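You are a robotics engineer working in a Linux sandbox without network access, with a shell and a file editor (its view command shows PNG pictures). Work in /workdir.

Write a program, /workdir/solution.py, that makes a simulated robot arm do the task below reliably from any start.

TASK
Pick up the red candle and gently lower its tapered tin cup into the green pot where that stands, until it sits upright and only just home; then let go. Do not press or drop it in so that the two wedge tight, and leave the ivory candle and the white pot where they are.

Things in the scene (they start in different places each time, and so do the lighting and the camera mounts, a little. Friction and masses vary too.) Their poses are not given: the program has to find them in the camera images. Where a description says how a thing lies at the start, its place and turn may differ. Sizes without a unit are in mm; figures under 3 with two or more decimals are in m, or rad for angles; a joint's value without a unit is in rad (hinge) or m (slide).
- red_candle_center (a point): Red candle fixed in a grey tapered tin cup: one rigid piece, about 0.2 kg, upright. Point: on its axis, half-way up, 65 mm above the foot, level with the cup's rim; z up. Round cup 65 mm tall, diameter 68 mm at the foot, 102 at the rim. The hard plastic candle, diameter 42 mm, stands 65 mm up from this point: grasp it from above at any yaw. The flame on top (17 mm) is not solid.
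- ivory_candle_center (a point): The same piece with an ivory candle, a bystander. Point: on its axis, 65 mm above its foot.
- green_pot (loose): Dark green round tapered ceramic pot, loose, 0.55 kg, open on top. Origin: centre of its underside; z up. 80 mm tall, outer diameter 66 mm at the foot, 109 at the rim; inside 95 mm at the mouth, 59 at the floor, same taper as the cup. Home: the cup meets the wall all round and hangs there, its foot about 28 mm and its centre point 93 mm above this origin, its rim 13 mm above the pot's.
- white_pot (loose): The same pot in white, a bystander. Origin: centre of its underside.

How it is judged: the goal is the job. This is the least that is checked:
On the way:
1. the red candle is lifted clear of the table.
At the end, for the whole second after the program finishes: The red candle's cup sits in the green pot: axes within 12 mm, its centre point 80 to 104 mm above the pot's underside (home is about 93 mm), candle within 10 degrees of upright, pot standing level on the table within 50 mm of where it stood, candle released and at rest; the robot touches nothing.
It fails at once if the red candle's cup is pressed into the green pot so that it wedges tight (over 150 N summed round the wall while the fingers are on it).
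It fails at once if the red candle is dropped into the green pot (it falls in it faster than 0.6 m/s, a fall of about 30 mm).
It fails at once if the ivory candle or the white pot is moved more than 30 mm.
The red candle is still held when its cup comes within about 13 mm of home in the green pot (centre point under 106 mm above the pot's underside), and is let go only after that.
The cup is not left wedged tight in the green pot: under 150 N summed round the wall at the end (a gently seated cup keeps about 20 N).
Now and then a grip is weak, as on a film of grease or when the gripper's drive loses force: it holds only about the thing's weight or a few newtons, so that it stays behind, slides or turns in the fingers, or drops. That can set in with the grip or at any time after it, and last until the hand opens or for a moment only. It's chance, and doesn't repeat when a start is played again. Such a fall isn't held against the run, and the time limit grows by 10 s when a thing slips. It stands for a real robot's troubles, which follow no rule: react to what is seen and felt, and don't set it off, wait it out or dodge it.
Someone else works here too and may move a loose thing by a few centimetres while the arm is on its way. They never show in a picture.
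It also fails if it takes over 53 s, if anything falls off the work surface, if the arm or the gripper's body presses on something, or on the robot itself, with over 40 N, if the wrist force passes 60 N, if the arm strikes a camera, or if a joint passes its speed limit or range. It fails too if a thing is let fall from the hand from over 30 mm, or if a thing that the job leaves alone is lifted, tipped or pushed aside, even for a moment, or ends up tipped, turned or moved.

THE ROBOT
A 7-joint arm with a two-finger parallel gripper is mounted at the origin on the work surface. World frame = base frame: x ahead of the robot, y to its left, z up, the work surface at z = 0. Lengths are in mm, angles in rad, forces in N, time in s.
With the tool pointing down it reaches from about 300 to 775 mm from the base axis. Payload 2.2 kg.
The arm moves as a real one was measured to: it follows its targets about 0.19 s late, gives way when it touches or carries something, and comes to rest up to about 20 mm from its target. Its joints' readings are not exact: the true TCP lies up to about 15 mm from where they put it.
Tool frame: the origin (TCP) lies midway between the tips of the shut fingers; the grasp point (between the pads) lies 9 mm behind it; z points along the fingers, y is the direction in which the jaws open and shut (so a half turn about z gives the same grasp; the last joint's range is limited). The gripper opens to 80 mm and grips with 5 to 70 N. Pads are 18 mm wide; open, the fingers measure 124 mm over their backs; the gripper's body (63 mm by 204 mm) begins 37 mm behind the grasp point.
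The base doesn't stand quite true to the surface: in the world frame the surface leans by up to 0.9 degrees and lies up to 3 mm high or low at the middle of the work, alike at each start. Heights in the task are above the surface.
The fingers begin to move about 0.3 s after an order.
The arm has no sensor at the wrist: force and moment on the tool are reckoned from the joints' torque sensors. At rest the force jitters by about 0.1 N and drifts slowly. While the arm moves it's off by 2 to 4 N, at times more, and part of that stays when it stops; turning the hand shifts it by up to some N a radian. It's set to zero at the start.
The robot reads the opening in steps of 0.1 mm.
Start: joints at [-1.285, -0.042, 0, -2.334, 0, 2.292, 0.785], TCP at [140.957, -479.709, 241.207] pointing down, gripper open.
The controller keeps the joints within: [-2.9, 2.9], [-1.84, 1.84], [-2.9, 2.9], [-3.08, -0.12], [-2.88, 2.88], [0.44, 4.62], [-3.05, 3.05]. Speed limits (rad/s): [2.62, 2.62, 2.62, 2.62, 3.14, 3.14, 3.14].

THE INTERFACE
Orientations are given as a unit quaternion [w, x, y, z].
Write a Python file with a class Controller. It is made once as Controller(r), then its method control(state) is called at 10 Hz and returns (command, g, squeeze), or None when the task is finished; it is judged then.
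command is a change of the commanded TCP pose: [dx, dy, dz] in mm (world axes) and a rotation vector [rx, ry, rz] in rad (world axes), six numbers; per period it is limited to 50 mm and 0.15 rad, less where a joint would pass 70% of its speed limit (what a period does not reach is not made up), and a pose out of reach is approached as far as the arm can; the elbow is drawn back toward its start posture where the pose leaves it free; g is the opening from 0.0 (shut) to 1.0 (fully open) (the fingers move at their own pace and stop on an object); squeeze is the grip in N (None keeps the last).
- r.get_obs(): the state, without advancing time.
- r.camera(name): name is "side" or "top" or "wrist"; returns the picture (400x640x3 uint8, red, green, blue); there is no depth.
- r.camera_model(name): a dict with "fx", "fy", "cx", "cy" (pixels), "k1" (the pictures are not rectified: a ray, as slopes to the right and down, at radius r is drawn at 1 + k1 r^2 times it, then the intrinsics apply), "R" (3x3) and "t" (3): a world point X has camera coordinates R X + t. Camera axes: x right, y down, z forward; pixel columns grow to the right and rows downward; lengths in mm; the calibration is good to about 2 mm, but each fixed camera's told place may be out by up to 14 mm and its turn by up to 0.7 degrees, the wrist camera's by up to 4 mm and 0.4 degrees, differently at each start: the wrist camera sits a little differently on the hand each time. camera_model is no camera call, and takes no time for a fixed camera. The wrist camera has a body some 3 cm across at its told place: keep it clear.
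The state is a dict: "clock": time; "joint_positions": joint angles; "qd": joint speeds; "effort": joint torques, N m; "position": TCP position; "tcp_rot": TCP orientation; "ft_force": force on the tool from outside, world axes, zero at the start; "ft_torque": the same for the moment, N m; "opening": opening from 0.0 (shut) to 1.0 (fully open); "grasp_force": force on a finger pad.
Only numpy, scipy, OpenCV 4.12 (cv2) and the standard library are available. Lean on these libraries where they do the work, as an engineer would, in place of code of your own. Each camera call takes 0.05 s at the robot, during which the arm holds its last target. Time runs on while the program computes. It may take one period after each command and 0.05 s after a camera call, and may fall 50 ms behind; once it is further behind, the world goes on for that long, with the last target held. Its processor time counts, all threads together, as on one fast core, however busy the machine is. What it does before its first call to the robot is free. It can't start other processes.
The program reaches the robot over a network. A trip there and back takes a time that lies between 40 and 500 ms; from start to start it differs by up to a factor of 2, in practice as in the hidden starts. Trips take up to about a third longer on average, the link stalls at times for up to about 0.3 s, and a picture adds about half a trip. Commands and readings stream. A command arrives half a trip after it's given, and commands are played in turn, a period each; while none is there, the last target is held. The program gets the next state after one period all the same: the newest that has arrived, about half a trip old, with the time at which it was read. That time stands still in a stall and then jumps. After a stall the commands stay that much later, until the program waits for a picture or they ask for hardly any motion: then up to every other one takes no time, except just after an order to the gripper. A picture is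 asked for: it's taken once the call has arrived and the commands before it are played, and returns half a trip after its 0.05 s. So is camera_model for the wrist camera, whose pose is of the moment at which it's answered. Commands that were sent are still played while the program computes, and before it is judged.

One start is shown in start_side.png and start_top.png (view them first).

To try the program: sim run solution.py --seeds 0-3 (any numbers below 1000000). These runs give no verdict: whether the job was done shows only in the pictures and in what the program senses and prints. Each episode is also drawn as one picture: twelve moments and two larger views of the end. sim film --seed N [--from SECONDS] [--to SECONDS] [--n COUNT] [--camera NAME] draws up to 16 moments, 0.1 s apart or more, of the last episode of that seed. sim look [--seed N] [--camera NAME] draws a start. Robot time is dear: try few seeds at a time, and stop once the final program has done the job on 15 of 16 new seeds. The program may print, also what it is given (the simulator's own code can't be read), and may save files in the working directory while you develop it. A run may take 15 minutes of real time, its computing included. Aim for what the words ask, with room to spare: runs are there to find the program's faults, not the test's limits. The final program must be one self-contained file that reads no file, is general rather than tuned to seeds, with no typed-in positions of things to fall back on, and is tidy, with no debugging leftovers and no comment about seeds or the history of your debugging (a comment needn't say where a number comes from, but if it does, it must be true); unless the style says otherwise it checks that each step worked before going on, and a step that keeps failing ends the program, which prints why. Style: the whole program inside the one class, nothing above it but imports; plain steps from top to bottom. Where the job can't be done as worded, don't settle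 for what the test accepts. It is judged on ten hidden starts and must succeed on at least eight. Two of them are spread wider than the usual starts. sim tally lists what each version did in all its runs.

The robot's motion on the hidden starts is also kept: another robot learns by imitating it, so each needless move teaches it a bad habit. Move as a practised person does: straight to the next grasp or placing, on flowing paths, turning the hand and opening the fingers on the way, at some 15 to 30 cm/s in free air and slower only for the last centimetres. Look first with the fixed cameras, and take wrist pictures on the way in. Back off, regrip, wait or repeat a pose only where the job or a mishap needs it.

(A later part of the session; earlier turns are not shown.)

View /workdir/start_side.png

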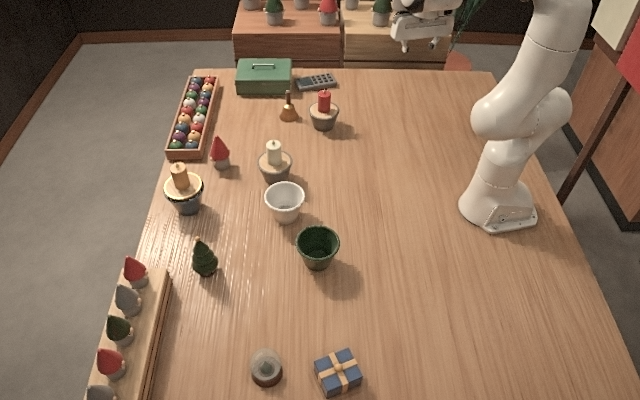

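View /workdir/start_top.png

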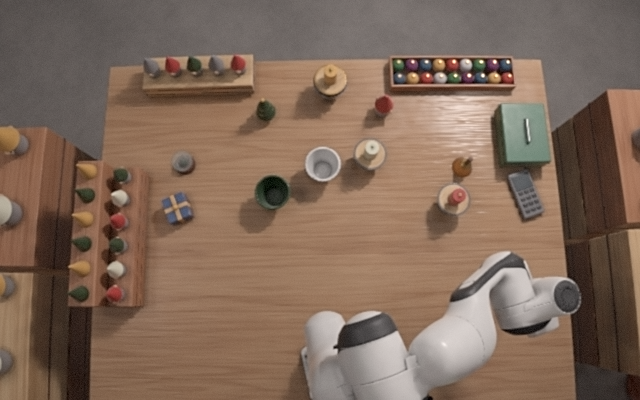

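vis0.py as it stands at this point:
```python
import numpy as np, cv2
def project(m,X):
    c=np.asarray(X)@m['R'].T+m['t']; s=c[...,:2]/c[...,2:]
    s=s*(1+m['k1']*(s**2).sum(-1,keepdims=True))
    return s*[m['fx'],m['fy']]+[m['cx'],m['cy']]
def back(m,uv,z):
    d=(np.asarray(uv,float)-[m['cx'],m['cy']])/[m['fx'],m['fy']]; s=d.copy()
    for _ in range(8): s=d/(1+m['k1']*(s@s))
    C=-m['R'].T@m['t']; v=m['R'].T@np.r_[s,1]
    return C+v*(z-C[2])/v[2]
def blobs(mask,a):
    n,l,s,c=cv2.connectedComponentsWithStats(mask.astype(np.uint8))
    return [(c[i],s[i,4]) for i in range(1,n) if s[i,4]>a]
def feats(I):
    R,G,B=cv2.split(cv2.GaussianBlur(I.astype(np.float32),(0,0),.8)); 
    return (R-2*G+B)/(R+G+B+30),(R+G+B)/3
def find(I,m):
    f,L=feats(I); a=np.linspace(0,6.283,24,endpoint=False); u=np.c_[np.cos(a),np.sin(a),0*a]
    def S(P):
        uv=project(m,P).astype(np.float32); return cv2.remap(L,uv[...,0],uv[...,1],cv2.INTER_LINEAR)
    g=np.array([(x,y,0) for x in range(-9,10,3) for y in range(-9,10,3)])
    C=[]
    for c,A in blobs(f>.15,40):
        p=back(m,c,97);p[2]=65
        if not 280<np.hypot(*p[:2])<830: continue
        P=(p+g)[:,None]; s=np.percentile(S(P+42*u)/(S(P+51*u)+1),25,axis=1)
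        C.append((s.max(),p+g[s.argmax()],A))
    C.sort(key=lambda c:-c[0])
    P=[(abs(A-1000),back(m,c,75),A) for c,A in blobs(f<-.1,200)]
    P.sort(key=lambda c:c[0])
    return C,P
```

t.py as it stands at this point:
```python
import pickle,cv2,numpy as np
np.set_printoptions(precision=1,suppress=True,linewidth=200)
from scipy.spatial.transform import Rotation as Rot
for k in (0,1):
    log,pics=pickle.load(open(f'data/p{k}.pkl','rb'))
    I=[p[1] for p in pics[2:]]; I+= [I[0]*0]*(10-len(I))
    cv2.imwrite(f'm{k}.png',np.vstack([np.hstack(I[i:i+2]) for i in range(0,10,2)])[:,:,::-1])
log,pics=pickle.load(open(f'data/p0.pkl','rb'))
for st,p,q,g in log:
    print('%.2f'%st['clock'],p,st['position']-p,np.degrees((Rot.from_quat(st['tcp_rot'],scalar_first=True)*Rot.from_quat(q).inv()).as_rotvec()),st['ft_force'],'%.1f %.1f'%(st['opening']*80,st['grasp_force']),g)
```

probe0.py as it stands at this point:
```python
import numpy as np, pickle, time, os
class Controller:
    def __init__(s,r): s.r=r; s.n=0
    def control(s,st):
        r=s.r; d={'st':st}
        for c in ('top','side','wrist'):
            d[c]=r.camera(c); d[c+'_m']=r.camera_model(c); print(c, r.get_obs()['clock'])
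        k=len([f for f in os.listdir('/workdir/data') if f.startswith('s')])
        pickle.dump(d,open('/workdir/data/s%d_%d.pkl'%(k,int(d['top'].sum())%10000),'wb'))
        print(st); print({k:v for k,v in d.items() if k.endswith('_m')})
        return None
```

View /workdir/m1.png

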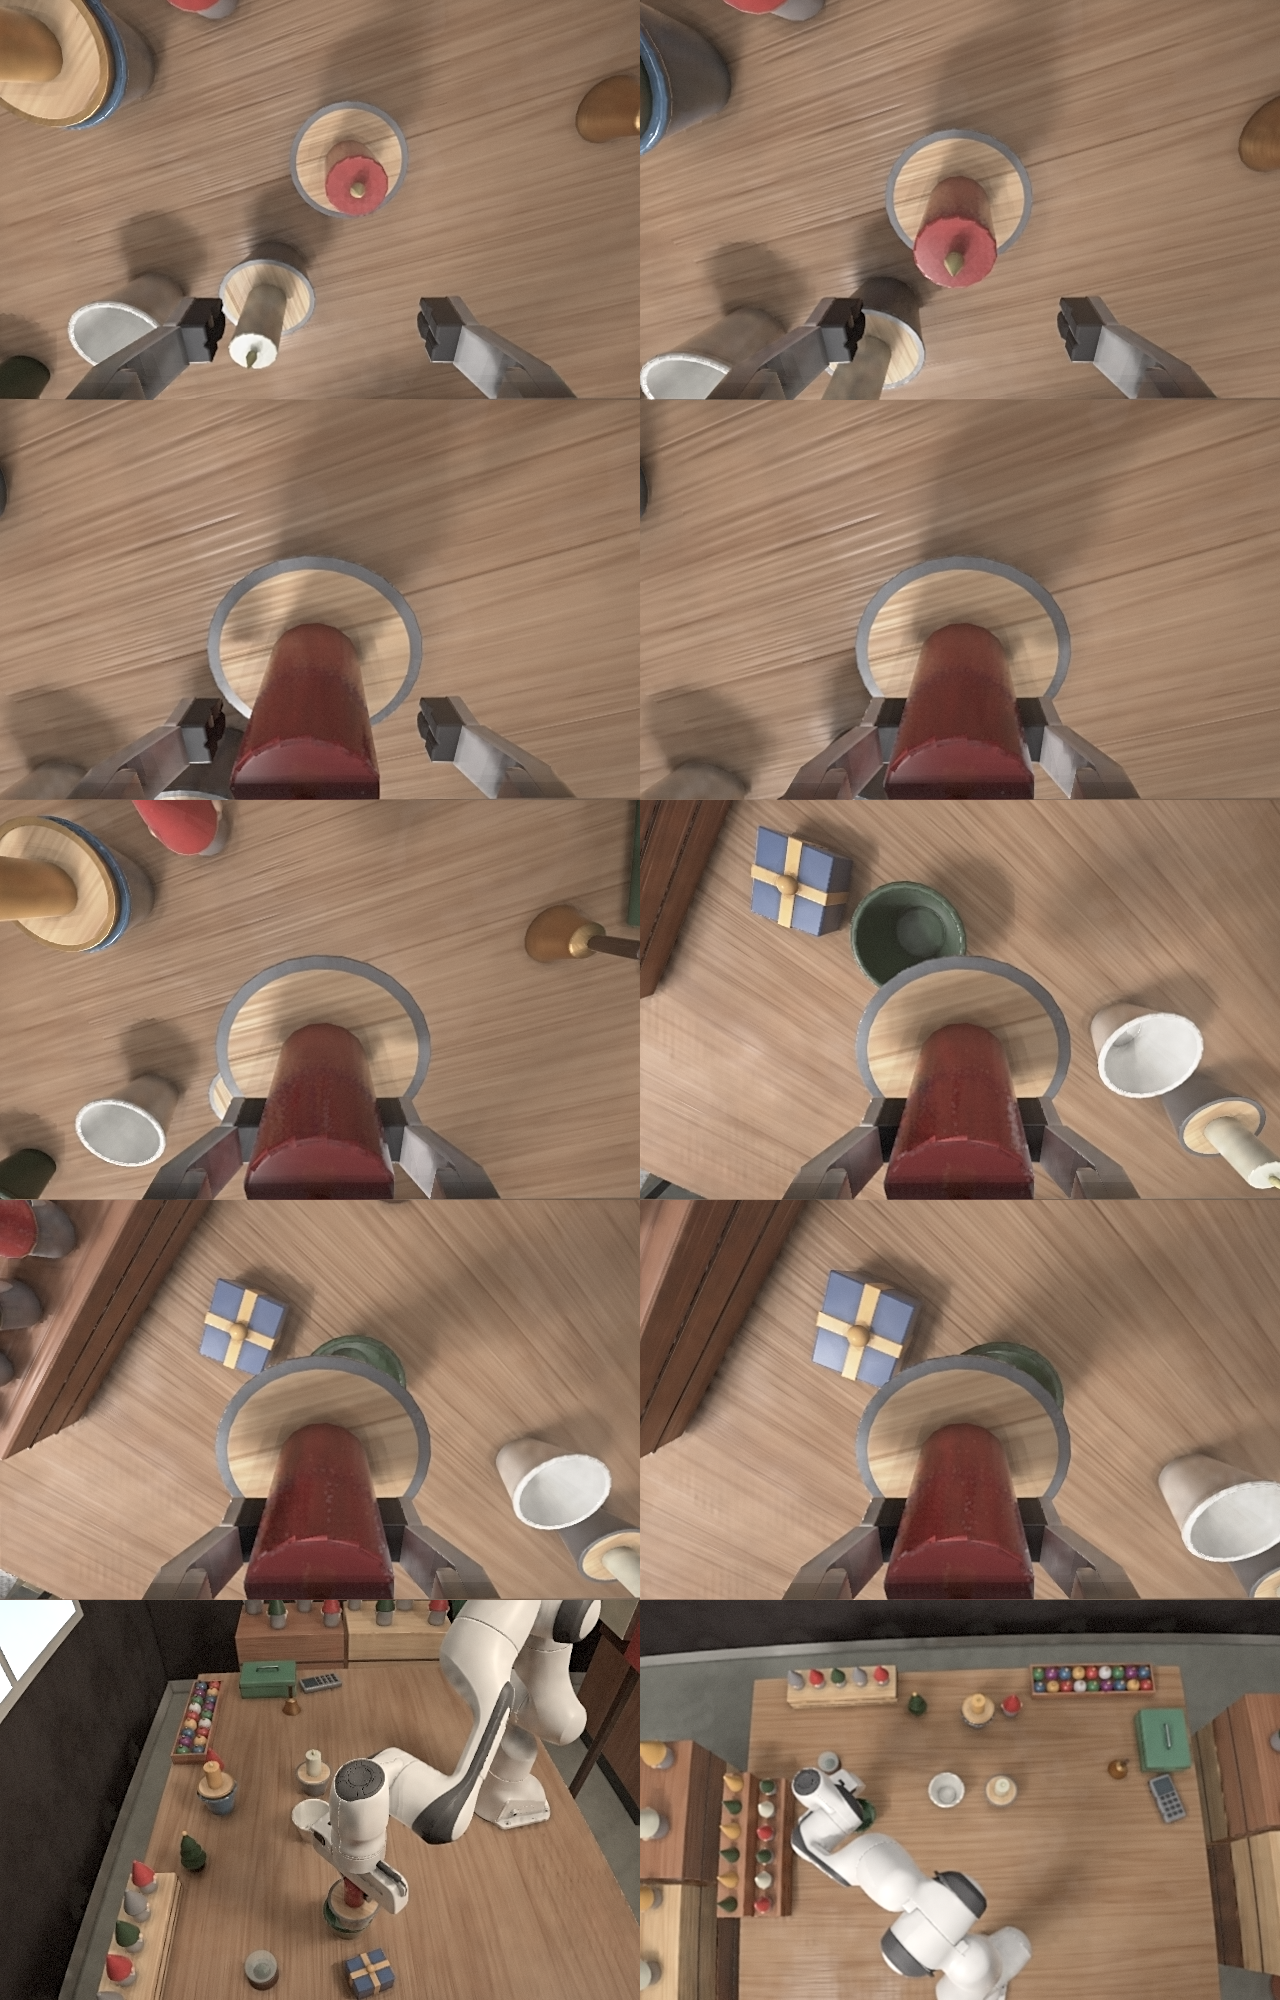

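```bash
cd /workdir; cat > t.py <<'E'
import pickle,cv2,numpy as np
from vis0 import *
from scipy.optimize import least_squares
from scipy.spatial.transform import Rotation as Rot
np.set_printoptions(precision=1,suppress=True,linewidth=200)
def rays(m,uv):
    K=np.array([[m['fx'],0,m['cx']],[0,m['fy'],m['cy']],[0,0,1]])
    s=cv2.undistortPoints(uv.reshape(-1,1,2).astype(float),K,np.array([m['k1'],0,0,0]))[:,0]
    return -m['R'].T@m['t'],np.c_[s,np.ones(len(s))]@m['R']
def fit(F,m,c,r,tilt=False,ws=(9,4,2)):
    a=np.linspace(0,2*np.pi,90,endpoint=False);u=np.c_[np.cos(a),np.sin(a),0*a]; x=np.r_[c,0,0][:5 if tilt else 3]
    for w in ws:
        T=Rot.from_rotvec(np.r_[x[3:],0]/100) if tilt else Rot.identity()
        s=np.arange(-w,w,.2);uv=project(m,x[:3]+T.apply(u)[:,None]*(r+s)[None,:,None]).astype(np.float32)
        v=cv2.remap(F,uv[...,0],uv[...,1],cv2.INTER_CUBIC);d=v[:,:-6]-v[:,6:];k=d.argmax(1);st=d.max(1)
        ok=st>.4*np.percentile(st,75);e=uv[np.arange(90),k+3][ok];C,D=rays(m,e)
        def res(x):
            n=Rot.from_rotvec(np.r_[x[3:],0]/100).apply([0,0,1]) if tilt else np.array([0,0,1.])
            return np.linalg.norm(C+D*(((x[:3]-C)@n)/(D@n))[:,None]-x[:3],axis=1)-r
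        o=least_squares(res,x,loss='cauchy',f_scale=w/6);x=o.x
    return x,(abs(o.fun)<.7).sum(),np.percentile(st,75)
for k in (0,1):
    log,pics=pickle.load(open(f'data/p{k}.pkl','rb'))
    c=np.array([[678,-190,65.],[622,-216,65]][k]); 
    for i,(n,I,m,o) in enumerate(pics[2:10]):
        f=cv2.GaussianBlur(I.astype(np.float32),(0,0),.8);F=f[...,0]-f[...,2]
        Rt=Rot.from_quat(o['tcp_rot'],scalar_first=True)
        if i>3: c=o['position']+Rt.apply(h)
        x,n,s=fit(F,m,c,45.5);c=x;h=Rt.inv().apply(x-o['position'])
        print(k,i,x,n,round(s),'hand',h,'| outer',fit(-F,m,c,51,ws=(2,2))[:2],'tilt',fit(F,m,c,45.5,True,(4,2))[:2],'lum',fit(f[...,0].copy(),m,c,45.5,ws=(2,2))[:2])
        if k==1 and i>4:
            if i==5:q=back(m,(268,135),80)
            r=fit(f[...,1]-f[...,0],m,q,54.5);q=r[0] if i==5 else q;print('   pot',r,fit(-f[...,0],m,q,54.5,ws=(3,2)))
I=pics[7][1];cv2.imwrite('m.png',cv2.resize(I[60:260,180:460,::-1],None,fx=4,fy=4,interpolation=cv2.INTER_CUBIC))
E
python3 t.py
```

View /workdir/m.png

```text
0 0 [ 682.5 -190.4   70.9] 72 16 hand [ -2.6   8.2 145.2] | outer (array([ 683.1, -190.6,   73.1]), np.int64(70)) tilt (array([ 682.5, -190.4,   71.3,   -1. ,   -0.1]), np.int64(71)) lum (array([ 682.4, -190.3,   71. ]), np.int64(71))
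0 1 [ 682.  -189.2   72.2] 68 21 hand [10.7 -2.1 85.4] | outer (array([ 682.3, -189.5,   72.4]), np.int64(70)) tilt (array([ 682.1, -189.1,   72.4,   -1.6,   -1.9]), np.int64(69)) lum (array([ 682. , -189.2,   71.9]), np.int64(68))
0 2 [ 681.8 -188.    72.5] 68 27 hand [15.9 -3.4 22.7] | outer (array([ 682. , -188.2,   72.9]), np.int64(67)) tilt (array([ 681.9, -187.8,   72.8,   -1.9,   -1.5]), np.int64(68)) lum (array([ 681.7, -188. ,   72.3]), np.int64(66))
0 3 [ 681.1 -193.1   72.6] 67 26 hand [16.3  2.5 22.7] | outer (array([ 681.3, -193.1,   73. ]), np.int64(64)) tilt (array([ 681.2, -192.9,   72.9,   -1.9,   -2.1]), np.int64(67)) lum (array([ 681. , -193. ,   72.5]), np.int64(67))
0 4 [ 687.4 -196.3  226.5] 67 26 hand [15.9  2.5 22.9] | outer (array([ 687.7, -196.3,  226.5]), np.int64(52)) tilt (array([ 687.6, -196.1,  226.9,   -2.6,   -2.6]), np.int64(67)) lum (array([ 687.3, -196.3,  226.4]), np.int64(67))
0 5 [549.8  20.8 226. ] 66 29 hand [16.2  2.5 22.3] | outer (array([550. ,  20.9, 226.3]), np.int64(48)) tilt (array([549.6,  21. , 225.7,  -1.9,   1.3]), np.int64(67)) lum (array([549.6,  20.8, 225.9]), np.int64(67))
0 6 [496.8  98.  232. ] 67 30 hand [16.1  2.4 22.5] | outer (array([497.1,  97.9, 232.4]), np.int64(65)) tilt (array([496.8,  98.1, 232.1,  -1. ,  -1.1]), np.int64(67)) lum (array([496.7,  98. , 231.8]), np.int64(67))
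0 7 [492.   98.1 178.8] 67 30 hand [16.1  2.4 22.6] | outer (array([492.3,  98.1, 179.2]), np.int64(64)) tilt (array([492. ,  98.2, 179. ,  -0.4,  -1.4]), np.int64(67)) lum (array([492. ,  98.1, 178.7]), np.int64(68))
1 0 [ 622.4 -215.5   71. ] 78 18 hand [ 25.1  21.2 146.1] | outer (array([ 622.6, -215.5,   72.4]), np.int64(80)) tilt (array([ 622.4, -215.1,   70.9,   -5.3,   -0. ]), np.int64(76)) lum (array([ 622.3, -215.4,   71. ]), np.int64(77))
1 1 [ 621.5 -214.1   71.1] 67 21 hand [ 9.8 -4.4 90. ] | outer (array([ 621.6, -214.2,   71.6]), np.int64(69)) tilt (array([ 621.5, -214. ,   71.2,   -1.7,   -1.1]), np.int64(69)) lum (array([ 621.3, -214.1,   70.8]), np.int64(68))
1 2 [ 621.1 -212.8   71.2] 68 27 hand [ 6.5 -5.5 23.1] | outer (array([ 621.4, -212.9,   71.7]), np.int64(67)) tilt (array([ 621.4, -212.6,   71.6,   -2.5,   -1.8]), np.int64(68)) lum (array([ 621.1, -212.7,   71.1]), np.int64(62))
1 3 [ 620.2 -216.    71.4] 58 27 hand [ 6.5 -1.6 22.8] | outer (array([ 620.5, -216.1,   71.9]), np.int64(58)) tilt (array([ 620.5, -215.8,   71.6,   -2.7,   -1.9]), np.int64(59)) lum (array([ 620.2, -215.9,   71.4]), np.int64(55))
1 4 [ 625.1 -219.2  226.6] 55 27 hand [ 6.4 -1.6 22.7] | outer (array([ 625.5, -219.3,  227.1]), np.int64(54)) tilt (array([ 625.5, -219. ,  226.6,   -3.5,   -3.7]), np.int64(59)) lum (array([ 625.1, -219.1,  226.6]), np.int64(54))
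1 5 [457.2 295.1 227.4] 59 30 hand [ 6.7 -1.9 22.8] | outer (array([457.4, 295.1, 227.7]), np.int64(48)) tilt (array([457.2, 295.2, 227.6,  -0. ,  -1.6]), np.int64(60)) lum (array([457.2, 295.1, 227.3]), np.int64(61))
   pot (array([445.1, 353.2,  75.3]), np.int64(58), np.float32(8.982664)) (array([446. , 352.8,  76.8]), np.int64(48), np.float32(18.699173))
1 6 [437.2 385.8 232.2] 58 28 hand [ 6.5 -1.7 22.8] | outer (array([437.7, 386. , 232.4]), np.int64(44)) tilt (array([437.3, 386.1, 232.3,   0.7,  -3.4]), np.int64(59)) lum (array([437.2, 385.8, 232.1]), np.int64(59))
   pot (array([446.8, 354. ,  81. ]), np.int64(33), np.float32(6.2187066)) (array([446.9, 353.8,  79.3]), np.int64(34), np.float32(17.820429))
1 7 [438.1 386.3 178.1] 60 26 hand [ 6.8 -1.5 22.8] | outer (array([438.7, 386.4, 178.7]), np.int64(41)) tilt (array([438. , 386.5, 178.3,  -1.6,  -0.9]), np.int64(60)) lum (array([438. , 386.3, 178. ]), np.int64(61))
   pot (array([446.1, 353.8,  79.3]), np.int64(33), np.float32(7.074621)) (array([445.9, 354.7,  80.9]), np.int64(33), np.float32(22.445986))
```

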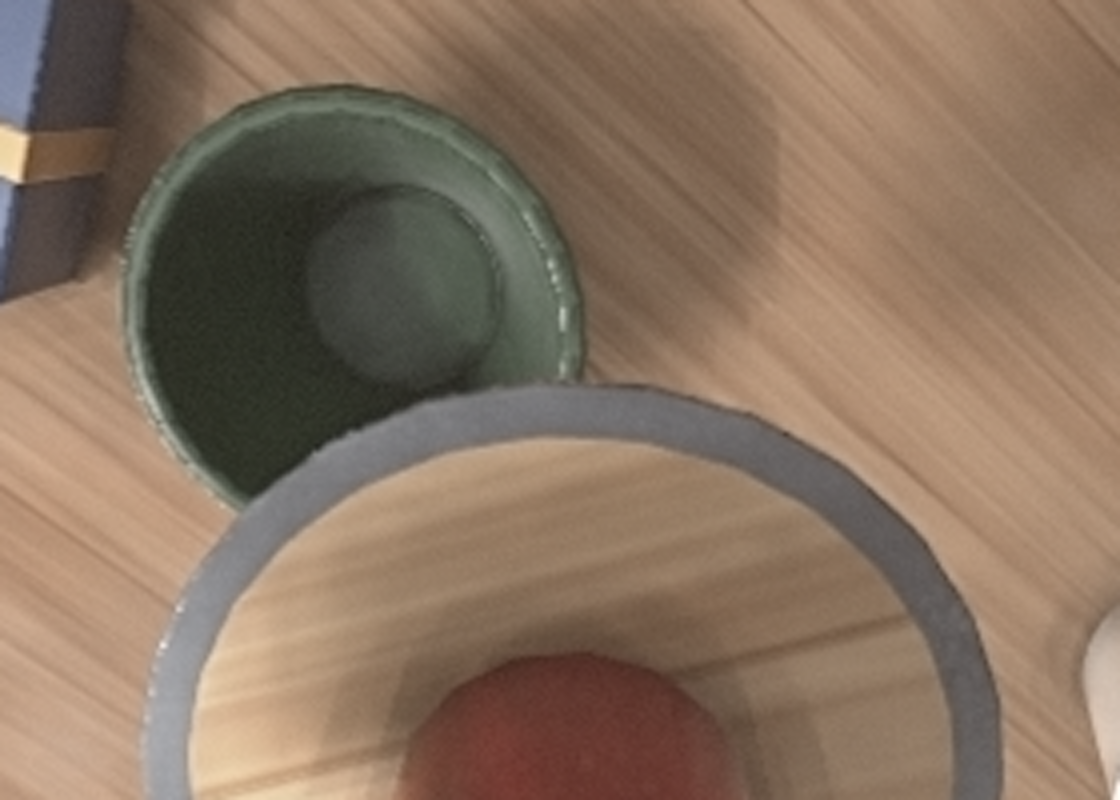

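```bash
cd /workdir; cat > solution.py <<'E'
import cv2
import numpy as np
from scipy.interpolate import BPoly
from scipy.optimize import least_squares
from scipy.spatial.transform import Rotation


class Controller:
    """Picks up the red candle and seats its cup in the green pot.

    The job is a generator (see `job`) that yields one command per period.
    Both things are located by a circle: the candle by the tan disc inside its
    cup's rim, the pot by the outside of its rim.  Lengths in mm, angles in rad.
    """

    # The things.
    CUP_HEIGHT, CUP_RADIUS, DISC_RADIUS = 65.0, 51.0, 45.5
    POT_RIM_HEIGHT, POT_RADIUS = 77.0, 54.5   # where the rounded rim is widest
    HOME = 93.0 - POT_RIM_HEIGHT              # the seated cup's rim over the pot's
    # The grasp and the paths.
    GRASP = 31.0          # TCP over the cup's rim
    HOVER = 58.0          # TCP over the grasp, fingertips clear of the candle
    CARRY = 155.0         # the cup's foot over the table, clear of the other candle
    LOOK_AHEAD = 85.0     # this far short of the pot the cup doesn't hide it
    SQUEEZE = 40.0
    SPEED, ACCEL, TURN_RATE = 290.0, 750.0, 1.1
    DT = 0.1
    PICTURE_AGE = 0.07    # a picture is this much older than the state after it
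    TRIES = 4
    UP = np.array([0.0, 0.0, 1.0])

    class Mishap(Exception):
        """A step didn't work; the message says how."""

    def __init__(self, r):
        self.r = r
        self.steps = self.job()
        self.opening = 1.0
        self.held = None      # while holding: the cup's (centre, axis) in the tool frame
        self.speed = 0.0
        self.trim = np.zeros(3)
        self.trail = []

    def control(self, state):
        self.read(state)
        command = next(self.steps, None)
        return None if command is None else (command, self.opening, self.SQUEEZE)

    # ------------------------------------------------------------------ the job

    def job(self):
        self.target, self.sent, self.attitude = self.tcp.copy(), self.tcp.copy(), self.rot
        self.candle = self.survey("candle")
        self.pot = self.survey("pot")
        if self.candle is None or self.pot is None:
            print("Giving up: the fixed cameras don't show the red candle and the green pot.")
            return

        for attempt in range(self.TRIES):
            try:
                if attempt:
                    yield from self.recover()
                if self.held is None:
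                    yield from self.approach()
                    yield from self.grasp()
                    yield from self.lift()
                yield from self.carry()
                yield from self.seat()
                yield from self.let_go()
                self.check_result()
                print("Done: the red candle sits in the green pot.")
                return
            except self.Mishap as mishap:
                print(f"At {self.clock:.1f} s: {mishap}.")
        print(f"Giving up: {self.TRIES} tries have failed.")

    def approach(self):
        """Fly to just above the candle, correcting the aim with wrist pictures."""
        way = self.candle - self.target
        turn = np.clip(self.carry_angles()[0] / 2, -0.5, 0.5)
        attitude = self.pointing_down(self.bearing(self.candle) + turn)
        distance = np.hypot(*way[:2])
        if distance > 100:
            look = self.candle + (self.GRASP + self.HOVER + 65) * self.UP
            look[:2] -= 55 * way[:2] / distance
            middle = (self.target + look) / 2
            middle[:2] *= max(1.0, 450 / np.hypot(*middle[:2]))   # keep off the base
            yield from self.move([middle, look], attitude, end_speed=170)
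            self.look_at_candle()
        for _ in range(3):
            aim = self.candle
            hover = aim + (self.GRASP + self.HOVER) * self.UP
            bend = np.r_[hover[:2], max(hover[2], self.target[2] - 15)]
            yield from self.move([bend, bend, hover], attitude, end_speed=50)
            self.look_at_candle()
            if np.linalg.norm(self.candle - aim) < 14:
                return
        raise self.Mishap("the candle isn't seen in the same place twice")

    def grasp(self):
        """Come down round the candle and shut the fingers on it."""
        goal = self.candle + self.GRASP * self.UP
        free = self.force[2]

        def guard():
            if self.force[2] - free > 9:
                raise self.Mishap("the fingers came down on something")

        bend = np.r_[goal[:2], self.target[2] - 10]
        yield from self.move([bend, bend, goal], top_speed=110, watch=guard)
        for _ in range(25):
            miss = self.tcp - goal
            if np.hypot(*miss[:2]) < 4.5 and miss[2] < 30:
                break
            guard()
            yield self.command()
        self.opening = 0.0
        for _ in range(20):
            yield self.command(settle=self.width > 55)
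            if self.width < 50 and self.pad_force > 2:
                break
        if not 34 < self.width < 50:
            raise self.Mishap("the fingers didn't shut on the candle")
        self.held = self.in_tool_frame(self.candle, self.UP)

    def lift(self):
        """Lift straight up and see that the candle has come along."""
        rise = 35 if self.candle_is_at_pot() else 90
        depth = self.held[0][2]
        yield from self.move([self.target + rise * self.UP], end_speed=170, watch=self.check_grip)
        self.look_in_hand(self.picture("wrist"))
        if self.held[0][2] - depth > 8:
            yield from self.put_back()
            raise self.Mishap("the candle slid in the fingers, so it was put back")

    def put_back(self):
        """Stand the candle where it was taken from and open the hand."""
        yield from self.lower(self.candle)
        yield from self.open_hand()

    def carry(self):
        """Carry the candle over the pot, camera first, and find the pot on the way in."""
        turn, slant = self.carry_angles()
        yaw = self.bearing(self.pot) + turn
        attitude = self.upright(self.pointing_down(yaw))
        hang = attitude.apply(self.held[0])
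        look = self.pot - hang + (self.CARRY + self.CUP_HEIGHT - self.POT_RIM_HEIGHT) * self.UP
        look[:2] -= self.LOOK_AHEAD * np.array([np.cos(yaw + slant), np.sin(yaw + slant)])
        corner = np.r_[self.target[:2], look[2]]
        yield from self.move([corner, look], attitude, end_speed=90, watch=self.check_grip,
                             corner=50)

        view = self.picture("wrist")
        self.look_in_hand(view)
        self.look_at_pot(view)

        attitude = self.upright(self.attitude)
        above = self.pot - attitude.apply(self.held[0]) + (self.CUP_HEIGHT + 25) * self.UP
        corner = np.r_[above[:2], self.target[2]]
        yield from self.move([corner, above], attitude, top_speed=190, end_speed=90,
                             watch=self.check_grip, corner=45)

    def seat(self):
        """Lower the cup until the pot carries it, and see that it is home."""
        home = self.pot + self.HOME * self.UP
        yield from self.lower(home)
        self.look_in_hand(self.picture("wrist"))
        miss = self.cup() - home
        print(f"Cup is {miss[2]:.1f} mm over home, {np.hypot(*miss[:2]):.1f} mm off the axis.")
        if abs(miss[2]) > 8:
            raise self.Mishap("the cup stopped, but not at home")

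    def let_go(self):
        """Open the hand and draw it up clear of the candle."""
        self.candle = self.cup()
        yield from self.open_hand()
        yield from self.move([self.target + 75 * self.UP], top_speed=200)
        yield from self.pause(2)

    def check_result(self):
        axis = self.look_at_candle()
        miss = self.candle - self.pot - self.HOME * self.UP
        print("result", miss, axis)
        if np.hypot(*miss[:2]) > 25 or abs(miss[2]) > 10 or axis[2] < np.cos(0.14):
            raise self.Mishap("the candle isn't upright at home in the pot")

    def recover(self):
        """After a mishap: get clear, and find the candle again if it isn't held."""
        if self.held is not None and self.width > 25:
            return
        self.held, self.opening = None, 1.0
        self.target, self.speed = self.tcp.copy(), 0.0
        height = max(self.tcp[2], self.candle[2] + 170)
        yield from self.move([np.r_[self.tcp[:2], height]])
        yield from self.open_hand()
        yield from self.pause(4)
        self.look_at_candle()

    # ------------------------------------------------------- parts of the steps

    def lower(self, place):
        """Lower the held cup toward `place`, ever slower, until its weight is taken."""
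        self.target[:2] = (place - self.attitude.apply(self.held[0]))[:2]
        forces = [self.force[2]]
        for _ in range(70):
            self.check_grip()
            height = self.cup()[2] - place[2]
            push = self.force[2] - np.median(forces[-10:])
            if push > 7 or (push > 2.5 and height < 4) or height < -8:
                break
            if height > 14 and push < 2:
                forces.append(self.force[2])
            self.speed = np.clip(1.3 * (height - 8), 14, min(110, self.speed + 60))
            self.target[:2] = (place - self.rot.apply(self.held[0]))[:2]
            self.target[2] -= self.speed * self.DT
            yield self.command(settle=height > 10 and push < 2)
        # The target runs ahead of the arm: take that lead back, so as not to press.
        self.target[2] += 0.25 * self.speed
        self.speed = 0.0
        yield self.command(settle=False)

    def open_hand(self):
        self.held, self.opening = None, 1.0
        for _ in range(20):
            if self.width > 50:
                return
            yield self.command(settle=False)
        raise self.Mishap("the hand doesn't open")

    def check_grip(self):
        if self.width < 25:
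            raise self.Mishap("the candle slipped out of the fingers")

    def candle_is_at_pot(self):
        return np.hypot(*(self.candle - self.pot)[:2]) < 40

    def carry_angles(self):
        """The hand's turn from the pot's bearing that lets the camera lead the way
        in, and the slant of that way to the camera's direction."""
        heading = self.bearing(self.pot - self.candle) - self.bearing(self.pot)
        heading = (heading + np.pi) % (2 * np.pi) - np.pi
        slant = np.clip(heading, -0.5, 0.5)
        return np.clip(heading - slant, -1.5, 1.5), slant

    # ------------------------------------------------------------------- motion

    def read(self, state):
        self.clock = state["clock"]
        self.tcp = np.array(state["position"], float)
        self.rot = Rotation.from_quat(state["tcp_rot"], scalar_first=True)
        self.force = np.array(state["ft_force"], float)
        self.width = 80.0 * state["opening"]
        self.pad_force = state["grasp_force"]

    def command(self, attitude=None, settle=True):
        """One period's step to the target.  The arm rests off its target, so where
        the target has been steady (level or vertical) the miss is trimmed out."""
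        self.trail = self.trail[-5:] + [self.target.copy()]
        if settle:
            span = np.ptp(self.trail, axis=0)
            steady = np.array([np.hypot(*span[:2]) < 8] * 2 + [span[2] < 3])
            miss = np.clip(self.trail[len(self.trail) // 3] - self.tcp, -6, 6)
            self.trim = np.clip(self.trim + 0.22 * steady * miss, -25, 25)
        step = self.target + self.trim - self.sent
        step *= min(1.0, 45 / max(np.linalg.norm(step), 1e-9))
        self.sent = self.sent + step
        turn = np.zeros(3)
        if attitude is not None:
            turn = (attitude * self.attitude.inv()).as_rotvec()
            self.attitude = attitude
        return np.r_[step, turn]

    def move(self, points, attitude=None, top_speed=SPEED, end_speed=0.0, watch=None,
             corner=None):
        """Follow a smooth path from the present target, turning the hand on the way.

        `points` are a Bezier curve's control points or, with `corner`, two straight
        legs whose corner is rounded over that length."""
        points = np.array([self.target, *points])
        if corner:
            legs = points[[0, 2]] - points[1]
            legs *= np.minimum(1, corner / (np.linalg.norm(legs, axis=1)[:, None] + 1e-9))
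            bend = points[1] + np.array([legs[0], np.zeros(3), legs[1]])
        else:
            bend = points
        curve = BPoly(bend[:, None], [0, 1])(np.linspace(0, 1, 40))
        path = np.vstack([points[0], curve, points[-1]])
        along = np.r_[0, np.cumsum(np.linalg.norm(np.diff(path, axis=0), axis=1) + 1e-3)]
        length, start = along[-1], self.attitude
        turn = np.zeros(3) if attitude is None else (attitude * start.inv()).as_rotvec()
        top_speed = min(top_speed, self.TURN_RATE * length / (np.linalg.norm(turn) + 1e-9))
        done = 0.0
        while done < length:
            if watch:
                watch()
            gain = self.ACCEL * self.DT
            braking = np.sqrt(end_speed ** 2 + gain ** 2 / 4 + 2 * self.ACCEL * (length - done))
            self.speed = min(top_speed, self.speed + gain, max(braking - gain / 2, 20))
            done = min(length, done + self.speed * self.DT)
            self.target = np.array([np.interp(done, along, column) for column in path.T])
            yield self.command(Rotation.from_rotvec(turn * done / length) * start)
        self.speed = min(self.speed, end_speed)

    def pause(self, periods):
        for _ in range(periods):
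            yield self.command(settle=False)

    @staticmethod
    def bearing(vector):
        return np.arctan2(vector[1], vector[0])

    @staticmethod
    def pointing_down(yaw):
        """The tool's attitude with the fingers down and the camera toward `yaw`."""
        return Rotation.from_euler("xz", [np.pi, yaw])

    def upright(self, attitude):
        """`attitude`, tipped to stand the candle upright if it has turned in the grip."""
        axis = attitude.apply(self.held[1])
        if axis[2] > np.cos(0.07):
            return attitude
        return Rotation.align_vectors(self.UP, axis)[0] * attitude

    def in_tool_frame(self, centre, axis, pose=None):
        tcp, rot = pose or (self.tcp, self.rot)
        return rot.inv().apply(centre - tcp), rot.inv().apply(axis)

    def cup(self):
        return self.tcp + self.rot.apply(self.held[0])

    # ------------------------------------------------------------------- vision

    def picture(self, name):
        """A picture together with its camera's model at the moment it was taken."""
        if name != "wrist":
            return dict(self.r.camera_model(name), image=self.r.camera(name))
        clock, tcp, rot = self.clock, self.tcp, self.rot
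        image = self.r.camera(name)
        self.read(self.r.get_obs())
        share = np.clip(1 - self.PICTURE_AGE / max(self.clock - clock, 1e-3), 0, 1)
        tcp = tcp + share * (self.tcp - tcp)
        rot = Rotation.from_rotvec(share * (self.rot * rot.inv()).as_rotvec()) * rot
        R = self.mount["R"] @ rot.as_matrix().T
        self.trail += [self.target.copy()]
        return dict(self.mount, R=R, t=self.mount["t"] - R @ tcp, image=image, pose=(tcp, rot))

    def survey(self, thing):
        """Roughly where a thing stands, from the first fixed camera that shows it."""
        if not hasattr(self, "mount"):
            model = self.r.camera_model("wrist")
            self.mount = dict(model, R=model["R"] @ self.rot.as_matrix(),
                              t=model["t"] + model["R"] @ self.tcp)
            self.views = {}
        height = self.CUP_HEIGHT if thing == "candle" else self.POT_RIM_HEIGHT
        for name in ("top", "side"):
            if name not in self.views:
                self.views[name] = self.picture(name)
            centre = self.search(self.views[name], thing, [height])
            if centre is not None:
                return centre
        return None

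    def look_at_candle(self):
        view = self.picture("wrist")
        centre = self.search(view, "candle", self.candle[2] + np.array([-16, -8, 0, 8, 16]))
        fit = None if centre is None else self.fit_circle(view, "candle", centre, self.UP)
        if fit is None:
            raise self.Mishap("the wrist camera doesn't show the candle")
        self.candle = fit[0]
        return fit[1]

    def look_in_hand(self, view):
        """Measure how the cup hangs in the hand: it may have slid, or turned about the pads."""
        pads = np.array([0.0, 0.0, -9.0])
        slides = np.array([(x, 0, z) for x in (-5, 0, 5) for z in range(-15, 40, 4)])
        centres, axes = [], []
        for swing in Rotation.from_euler("y", np.arange(-0.6, 0.61, 0.1)):
            centres.append(pads + swing.apply(self.held[0] - pads + slides))
            axes.append(np.tile(swing.apply(self.held[1]), (len(slides), 1)))
        tcp, rot = view["pose"]
        centres, axes = tcp + rot.apply(np.vstack(centres)), rot.apply(np.vstack(axes))
        best = self.circle_scores(view, "candle", centres, axes).argmax()
        fit = self.fit_circle(view, "candle", centres[best], axes[best])
        if fit is None:
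            self.held = None
            raise self.Mishap("the candle is no longer in the hand")
        self.held = self.in_tool_frame(*fit, view["pose"])

    def look_at_pot(self, view):
        tcp, rot = view["pose"]
        rim = self.circles(tcp + rot.apply(self.held[0]), rot.apply(self.held[1]),
                           self.CUP_RADIUS + 2, 36)
        rows, columns = view["image"].shape[:2]
        outline = np.vstack([self.project(view, rim), [[0.2 * columns, rows], [0.8 * columns, rows]]])
        hidden = np.zeros((rows, columns), np.uint8)
        cv2.fillConvexPoly(hidden, cv2.convexHull(outline.astype(np.int32)), 1)
        self.contrast(view, "pot")[hidden > 0] = np.nan
        centre = self.search(view, "pot", self.pot[2] + np.array([-12, 0, 12]), near=self.pot)
        fit = None if centre is None else self.fit_circle(view, "pot", centre, self.UP)
        if fit is None:
            raise self.Mishap("the wrist camera doesn't show the pot")
        self.pot = fit[0]

    def search(self, view, thing, heights, near=None):
        """The centre of the best level circle round any patch of the thing's colour."""
        red, green, blue = self.colours(view)
        redness = (red - 2 * green + blue) / (red + green + blue + 30)
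        mask = redness > 0.15 if thing == "candle" else redness < -0.06
        _, _, stats, middles = cv2.connectedComponentsWithStats(mask.astype(np.uint8))
        above, reach, step = (40, 18, 3) if thing == "candle" else (0, 32, 4)
        offsets = np.arange(-reach, reach + 1, step)
        grid = np.array([(x, y, -above) for x in offsets for y in offsets])
        best, best_score = None, 0.4
        for area, middle in zip(stats[1:, cv2.CC_STAT_AREA], middles[1:]):
            if area < 40:
                continue
            eye, (ray,) = self.rays(view, middle)
            spots = np.array([eye + ray * (z + above - eye[2]) / ray[2] for z in heights])
            size = area * (np.linalg.norm(spots[0] - eye) / view["fx"]) ** 2
            if size < 500 or not 250 < np.hypot(*spots[0, :2]) < 830:
                continue
            if near is not None and np.hypot(*(spots[0] - near)[:2]) > 130:
                continue
            centres = (spots[:, None] + grid).reshape(-1, 3)
            scores = self.circle_scores(view, thing, centres, self.UP)
            if scores.max() > best_score:
                best, best_score = centres[scores.argmax()], scores.max()
        return best

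    def circle_scores(self, view, thing, centres, axes):
        """For each circle, about the share of it along which the thing's edge shows."""
        radii, scale = ((41.5, 49.5), 35.0) if thing == "candle" else ((50.0, 59.0), 22.0)
        inner, outer = (self.sample(view, thing, self.circles(centres, axes, radius, 20))
                        for radius in radii)
        return np.tanh(np.nan_to_num(inner - outer) / scale).mean(axis=-1)

    def fit_circle(self, view, thing, centre, axis):
        """Fit the thing's circle to its edge: (centre, axis), or None if too little fits."""
        radius = self.DISC_RADIUS if thing == "candle" else self.POT_RADIUS
        count = 90

        def unpack(x):
            tipped = axis + np.r_[x[3:], 0, 0, 0][:3] / 50
            return x[:3], tipped / np.linalg.norm(tipped)

        def misses(x):
            middle, normal = unpack(x)
            hits = eye + rays * ((middle - eye) @ normal / (rays @ normal))[:, None]
            return np.linalg.norm(hits - middle, axis=1) - radius

        x = np.r_[centre, 0, 0] if thing == "candle" else np.array(centre)
        for band in (7.0, 3.5, 2.5):
            radii = radius + np.arange(-band, band, 0.2)
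            points = self.circles(*unpack(x), radii[:, None, None], count)
            values = self.sample(view, thing, points)
            drops = np.nan_to_num(values[:-6] - values[6:])
            strength = drops.max(axis=0)
            clear = strength > max(1.5, 0.35 * np.percentile(strength, 80))
            if clear.sum() < 0.3 * count:
                return None
            edge = points[drops.argmax(axis=0) + 3, np.arange(count)][clear]
            eye, rays = self.rays(view, self.project(view, edge))
            fit = least_squares(misses, x, loss="cauchy", f_scale=band / 6, max_nfev=15)
            x = fit.x
        return unpack(x) if np.sum(np.abs(fit.fun) < 0.8) > 0.35 * count else None

    @staticmethod
    def colours(view):
        if "colours" not in view:
            blurred = cv2.GaussianBlur(view["image"].astype(np.float32), (0, 0), 0.8)
            view["colours"] = cv2.split(blurred)
        return view["colours"]

    def contrast(self, view, thing):
        """An image that is brighter just inside the thing's circle than just outside."""
        if thing not in view:
            red, green, _ = self.colours(view)
            view[thing] = red if thing == "candle" else green - red
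        return view[thing]

    def sample(self, view, thing, points):
        pixels = self.project(view, points).astype(np.float32)
        return cv2.remap(self.contrast(view, thing), pixels, None, cv2.INTER_LINEAR,
                         borderMode=cv2.BORDER_CONSTANT, borderValue=np.nan)

    @staticmethod
    def circles(centres, axes, radius, count):
        """`count` points round each circle."""
        first = np.cross(axes, [0.0, 1.0, 0.0])
        first /= np.linalg.norm(first, axis=-1, keepdims=True)
        second = np.cross(axes, first)
        angles = np.linspace(0, 2 * np.pi, count, endpoint=False)[:, None]
        spokes = np.cos(angles) * first[..., None, :] + np.sin(angles) * second[..., None, :]
        return centres[..., None, :] + radius * spokes

    @staticmethod
    def project(view, points):
        seen = points @ view["R"].T + view["t"]
        x, y = seen[..., 0] / seen[..., 2], seen[..., 1] / seen[..., 2]
        bulge = 1 + view["k1"] * (x * x + y * y)
        return np.stack([view["fx"] * bulge * x + view["cx"],
                         view["fy"] * bulge * y + view["cy"]], axis=-1)

    @staticmethod
    def rays(view, pixels):
        """The camera's place and the world directions of the rays through `pixels`."""
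        matrix = np.array([[view["fx"], 0, view["cx"]], [0, view["fy"], view["cy"]], [0, 0, 1]])
        slopes = cv2.undistortPoints(np.reshape(pixels, (-1, 1, 2)), matrix,
                                     np.array([view["k1"], 0, 0, 0]))[:, 0]
        return -view["R"].T @ view["t"], np.c_[slopes, np.ones(len(slopes))] @ view["R"]
E
cat > devtail.py <<'E'

import pickle, os, time
Base = Controller
class Controller(Base):
    def __init__(s, r):
        super().__init__(r); s.L=[]; s.V=[]; s.T=time.process_time()
        np.set_printoptions(precision=2,suppress=True)
    def picture(s,name):
        c0,p0=s.clock,s.tcp
        v=super().picture(name); s.V.append(dict(v,name=name,c0=c0,p0=p0,c1=s.clock,p1=s.tcp,held=s.held,candle=getattr(s,'candle',None),pot=getattr(s,'pot',None))); return v
    def fit_circle(s,view,thing,c,a):
        f=super().fit_circle(view,thing,c,a)
        print('  %.2f'%s.clock,thing,f and f[0],f and f[1][:2],'hand',f and s.in_tool_frame(*f,view['pose'])[0],'w %.1f'%s.width); return f
    def save(s):
        n=len([f for f in os.listdir('/workdir/data') if f[0]=='r'])
        pickle.dump((s.L,s.V),open('/workdir/data/r%d.pkl'%n,'wb')); print('saved r%d'%n, 'max cpu %.3f'%max(l['cpu'] for l in s.L))
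    def control(s,st):
        t=time.process_time()
        try: o=super().control(st)
        except Exception: s.save(); raise
        g=s.steps; 
        ph=g.gi_yieldfrom.__name__ if g.gi_frame is not None and g.gi_yieldfrom else ''
        s.L.append(dict(st=st,target=s.target.copy(),trim=s.trim.copy(),ph=ph,g=s.opening,cup=None if s.held is None else s.cup(),pot=s.pot,cpu=time.process_time()-t))
        if o is None: s.save()
        return o
E
cat > off.py <<'E'
import pickle,numpy as np,time,glob
from solution import Controller
from scipy.spatial.transform import Rotation as Rot
np.set_printoptions(precision=2,suppress=True)
c=Controller(None)
for k in (0,1):
    log,pics=pickle.load(open(f'data/p{k}.pkl','rb'))
    V=[dict(m,image=I,pose=(o['position'],Rot.from_quat(o['tcp_rot'],scalar_first=True))) for n,I,m,o in pics]
    for v in V[:2]:
        t=time.time();print(c.search(v,'candle',[65]),c.search(v,'pot',[77]),time.time()-t)
    for v in V[2:5]:
        t=time.time();x=c.search(v,'candle',65+np.array([-16,-8,0,8,16]));print(x,c.fit_circle(v,'candle',x,c.UP),time.time()-t)
    c.held=(np.array([8,0,31.]),np.array([0,0,-1.]));c.pot=c.search(V[0],'pot',[77])
    for v in V[6:10]:
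        t=time.time();c.look_in_hand(v);print(c.held,time.time()-t)
        try:c.look_at_pot(v);print('  pot',c.pot,time.time()-t)
        except c.Mishap as e:print(e)
E
OMP_NUM_THREADS=1 python3 off.py
```

```text
[ 685.54 -181.01   65.  ] [471.44  95.44  77.  ] 0.02466106414794922
[ 674.51 -159.54   65.  ] [460.3  108.74  77.  ] 0.020841598510742188
[ 679.17 -191.1    65.  ] (array([ 682.59, -190.29,   71.6 ]), array([-0.02,  0.01,  1.  ])) 0.031029224395751953
[ 680.28 -191.8    73.  ] (array([ 682.09, -189.2 ,   72.09]), array([-0.01,  0.01,  1.  ])) 0.04985618591308594
[ 680.2  -188.81   73.  ] (array([ 681.86, -187.85,   72.56]), array([-0.02,  0.01,  1.  ])) 0.04543113708496094
(array([15.88,  2.27, 22.77]), array([-0.01, -0.01, -1.  ])) 0.04709267616271973
the wrist camera doesn't show the pot
(array([15.95,  2.3 , 22.65]), array([-0.01, -0.01, -1.  ])) 0.054485321044921875
the wrist camera doesn't show the pot
(array([15.97,  2.2 , 22.55]), array([-0.01, -0.01, -1.  ])) 0.05635190010070801
the wrist camera doesn't show the pot
(array([15.99,  2.29, 22.56]), array([-0.01, -0.01, -1.  ])) 0.04721236228942871
the wrist camera doesn't show the pot
[ 603.85 -182.42   65.  ] [427.27 374.86  77.  ] 0.016422748565673828
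[ 614.97 -203.7    65.  ] [438.59 357.31  77.  ] 0.014534473419189453
[ 624.88 -214.8    81.  ] (array([ 622.29, -215.25,   70.87]), array([0.  , 0.02, 1.  ])) 0.023273468017578125
[ 620.82 -214.41   65.  ] (array([ 621.4 , -214.05,   71.13]), array([-0.01,  0.02,  1.  ])) 0.023596763610839844
[ 621.72 -211.11   73.  ] (array([ 622.59, -212.37,   76.31]), array([-0.05, -0.04,  1.  ])) 0.03450751304626465
(array([ 6.54, -1.81, 22.95]), array([-0.02, -0.01, -1.  ])) 0.025338411331176758
the wrist camera doesn't show the pot
(array([ 6.82, -2.08, 22.73]), array([-0.03, -0.01, -1.  ])) 0.021209001541137695
  pot [445.31 353.07  75.54] 0.04058480262756348
(array([ 6.68, -1.86, 22.84]), array([-0.02, -0.01, -1.  ])) 0.024379253387451172
the wrist camera doesn't show the pot
(array([ 6.69, -1.77, 22.87]), array([-0.02, -0.01, -1.  ])) 0.02508401870727539
the wrist camera doesn't show the pot
```

```bash
cd /workdir; sed -i 's/view\[thing\] = red if thing == "candle" else green - red/view[thing] = red - 0.6 * blue if thing == "candle" else green - red/; s/red, green, _ = self.colours(view)/red, green, blue = self.colours(view)/; s/((41.5, 49.5), 35.0)/((41.5, 49.5), 28.0)/; s/for band in (7.0, 3.5, 2.5)/for band in (7.0, 4.5, 3.0, 2.0)/' solution.py; OMP_NUM_THREADS=1 python3 off.py | grep -v show; cat solution.py devtail.py > dev.py; sim run dev.py --seeds 2-3
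```

```text
[ 685.54 -181.01   65.  ] [471.44  95.44  77.  ] 0.06347346305847168
[ 674.51 -159.54   65.  ] [460.3  108.74  77.  ] 0.09350705146789551
[ 679.17 -191.1    65.  ] (array([ 682.6 , -190.27,   71.62]), array([-0.02,  0.01,  1.  ])) 0.10655736923217773
[ 680.28 -188.8    73.  ] (array([ 682.1 , -189.19,   72.19]), array([-0.01,  0.01,  1.  ])) 0.08571028709411621
[ 680.2  -188.81   73.  ] (array([ 681.87, -187.86,   72.67]), array([-0.02,  0.02,  1.  ])) 0.1081235408782959
(array([15.95,  2.26, 22.68]), array([-0.01, -0.01, -1.  ])) 0.07104921340942383
(array([16.  ,  2.25, 22.52]), array([-0.01, -0.01, -1.  ])) 0.10811543464660645
(array([16.03,  2.2 , 22.53]), array([-0.01, -0.01, -1.  ])) 0.07245135307312012
(array([16.  ,  2.27, 22.54]), array([-0.01, -0.01, -1.  ])) 0.09966874122619629
[ 603.85 -182.42   65.  ] [427.27 374.86  77.  ] 0.028320789337158203
[ 614.97 -203.7    65.  ] [438.59 357.31  77.  ] 0.020868778228759766
[ 622.31 -215.15   73.  ] (array([ 622.28, -215.27,   70.73]), array([0.01, 0.02, 1.  ])) 0.04721879959106445
[ 620.82 -214.41   65.  ] (array([ 621.4 , -214.03,   71.08]), array([-0.01,  0.02,  1.  ])) 0.04350137710571289
[ 616.77 -211.19   65.  ] (array([ 621.28, -212.62,   71.42]), array([-0.02,  0.02,  1.  ])) 0.045658111572265625
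(array([ 6.59, -1.78, 22.91]), array([-0.02, -0.01, -1.  ])) 0.047008514404296875
(array([ 6.82, -2.06, 22.66]), array([-0.02, -0.01, -1.  ])) 0.04400920867919922
  pot [445.23 353.15  75.35] 0.07990193367004395
(array([ 6.71, -1.8 , 22.76]), array([-0.02, -0.01, -1.  ])) 0.04529070854187012
(array([ 6.75, -1.74, 22.75]), array([-0.03, -0.01, -1.  ])) 0.050641536712646484
seed 2: ran (12.7 s)
  peaks (forces smoothed over 0.04 s; joint_speed as a share of its limit): {'wrist_N': 4.15, 'joint_speed': 0.24}; upsets: ['red_candle was moved 19 mm at 2.9 s']
  printed:
      2.49 candle [606.7  -99.27  68.48] [-0.02  0.02] hand [ 24.94 -55.52 153.57] w 80.0
      3.12 candle [ 623.19 -108.8    68.81] [-0.01  0.01] hand [ 28.21   0.02 106.57] w 80.0
      3.46 candle [ 625.36 -108.49   70.52] [-0.02  0.02] hand [20.88 -1.67 83.03] w 80.0
      5.69 candle [ 626.79 -107.52  103.18] [-0.03  0.02] hand [-6.68  0.64 31.29] w 41.0
      6.63 candle [ 605.68 -208.41  215.39] [-0.02  0.05] hand [-6.66  0.72 31.45] w 41.0
      6.63 pot [ 583.73 -315.25   82.24] [0. 0.] hand [ 76.99  65.54 167.19] w 41.0
      9.94 candle [ 583.74 -313.02  100.31] [0.02 0.03] hand [-6.92  0.72 31.43] w 41.0
    Cup is 2.0 mm over home, 2.2 mm off the axis.
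      11.38 candle [ 582.45 -314.44   97.29] [-0.01  0.03] hand [-17.11  10.94 109.84] w 80.0
    result [-1.28  0.81 -0.95] [-0.01  0.03  1.  ]
    Done: the red candle sits in the green pot.
    saved r1 max cpu 0.119
seed 3: ran (11.45 s, 0.05 s of it while the program computed)
  peaks (forces smoothed over 0.04 s; joint_speed as a share of its limit): {'wrist_N': 3.84, 'joint_speed': 0.21}; upsets: ['red_candle was moved 25 mm at 1.4 s']
  printed:
      1.82 candle [ 461.85 -161.92   68.71] [-0.02  0.01] hand [ -10.75 -109.87  152.72] w 80.0
      2.53 candle [ 461.6  -164.84   69.71] [-0.02  0.01] hand [  5.64   5.97 105.68] w 80.0
      4.56 candle [ 467.09 -167.48  105.15] [-0.03  0.02] hand [-0.36  0.23 27.99] w 41.0
      5.38 candle [ 430.54 -263.89  218.31] [-0.03  0.05] hand [-0.4   0.28 28.16] w 41.0
      5.38 pot [ 404.26 -367.57   81.42] [0. 0.] hand [ 85.86  59.36 166.9 ] w 41.0
      8.72 candle [ 403.95 -366.34   99.79] [0.01 0.02] hand [-0.95  0.22 28.09] w 41.0
    Cup is 2.3 mm over home, 1.2 mm off the axis.
      10.13 candle [ 401.66 -367.55   97.87] [-0.02  0.02] hand [-11.62  10.07 102.25] w 80.0
    result [-2.6   0.02  0.46] [-0.02  0.02  1.  ]
    Done: the red candle sits in the green pot.
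    saved r0 max cpu 0.341
seed 2 drawn, picture: /workdir/pics/film_6_2.png
seed 3 drawn, picture: /workdir/pics/film_6_3.png
2 run
```

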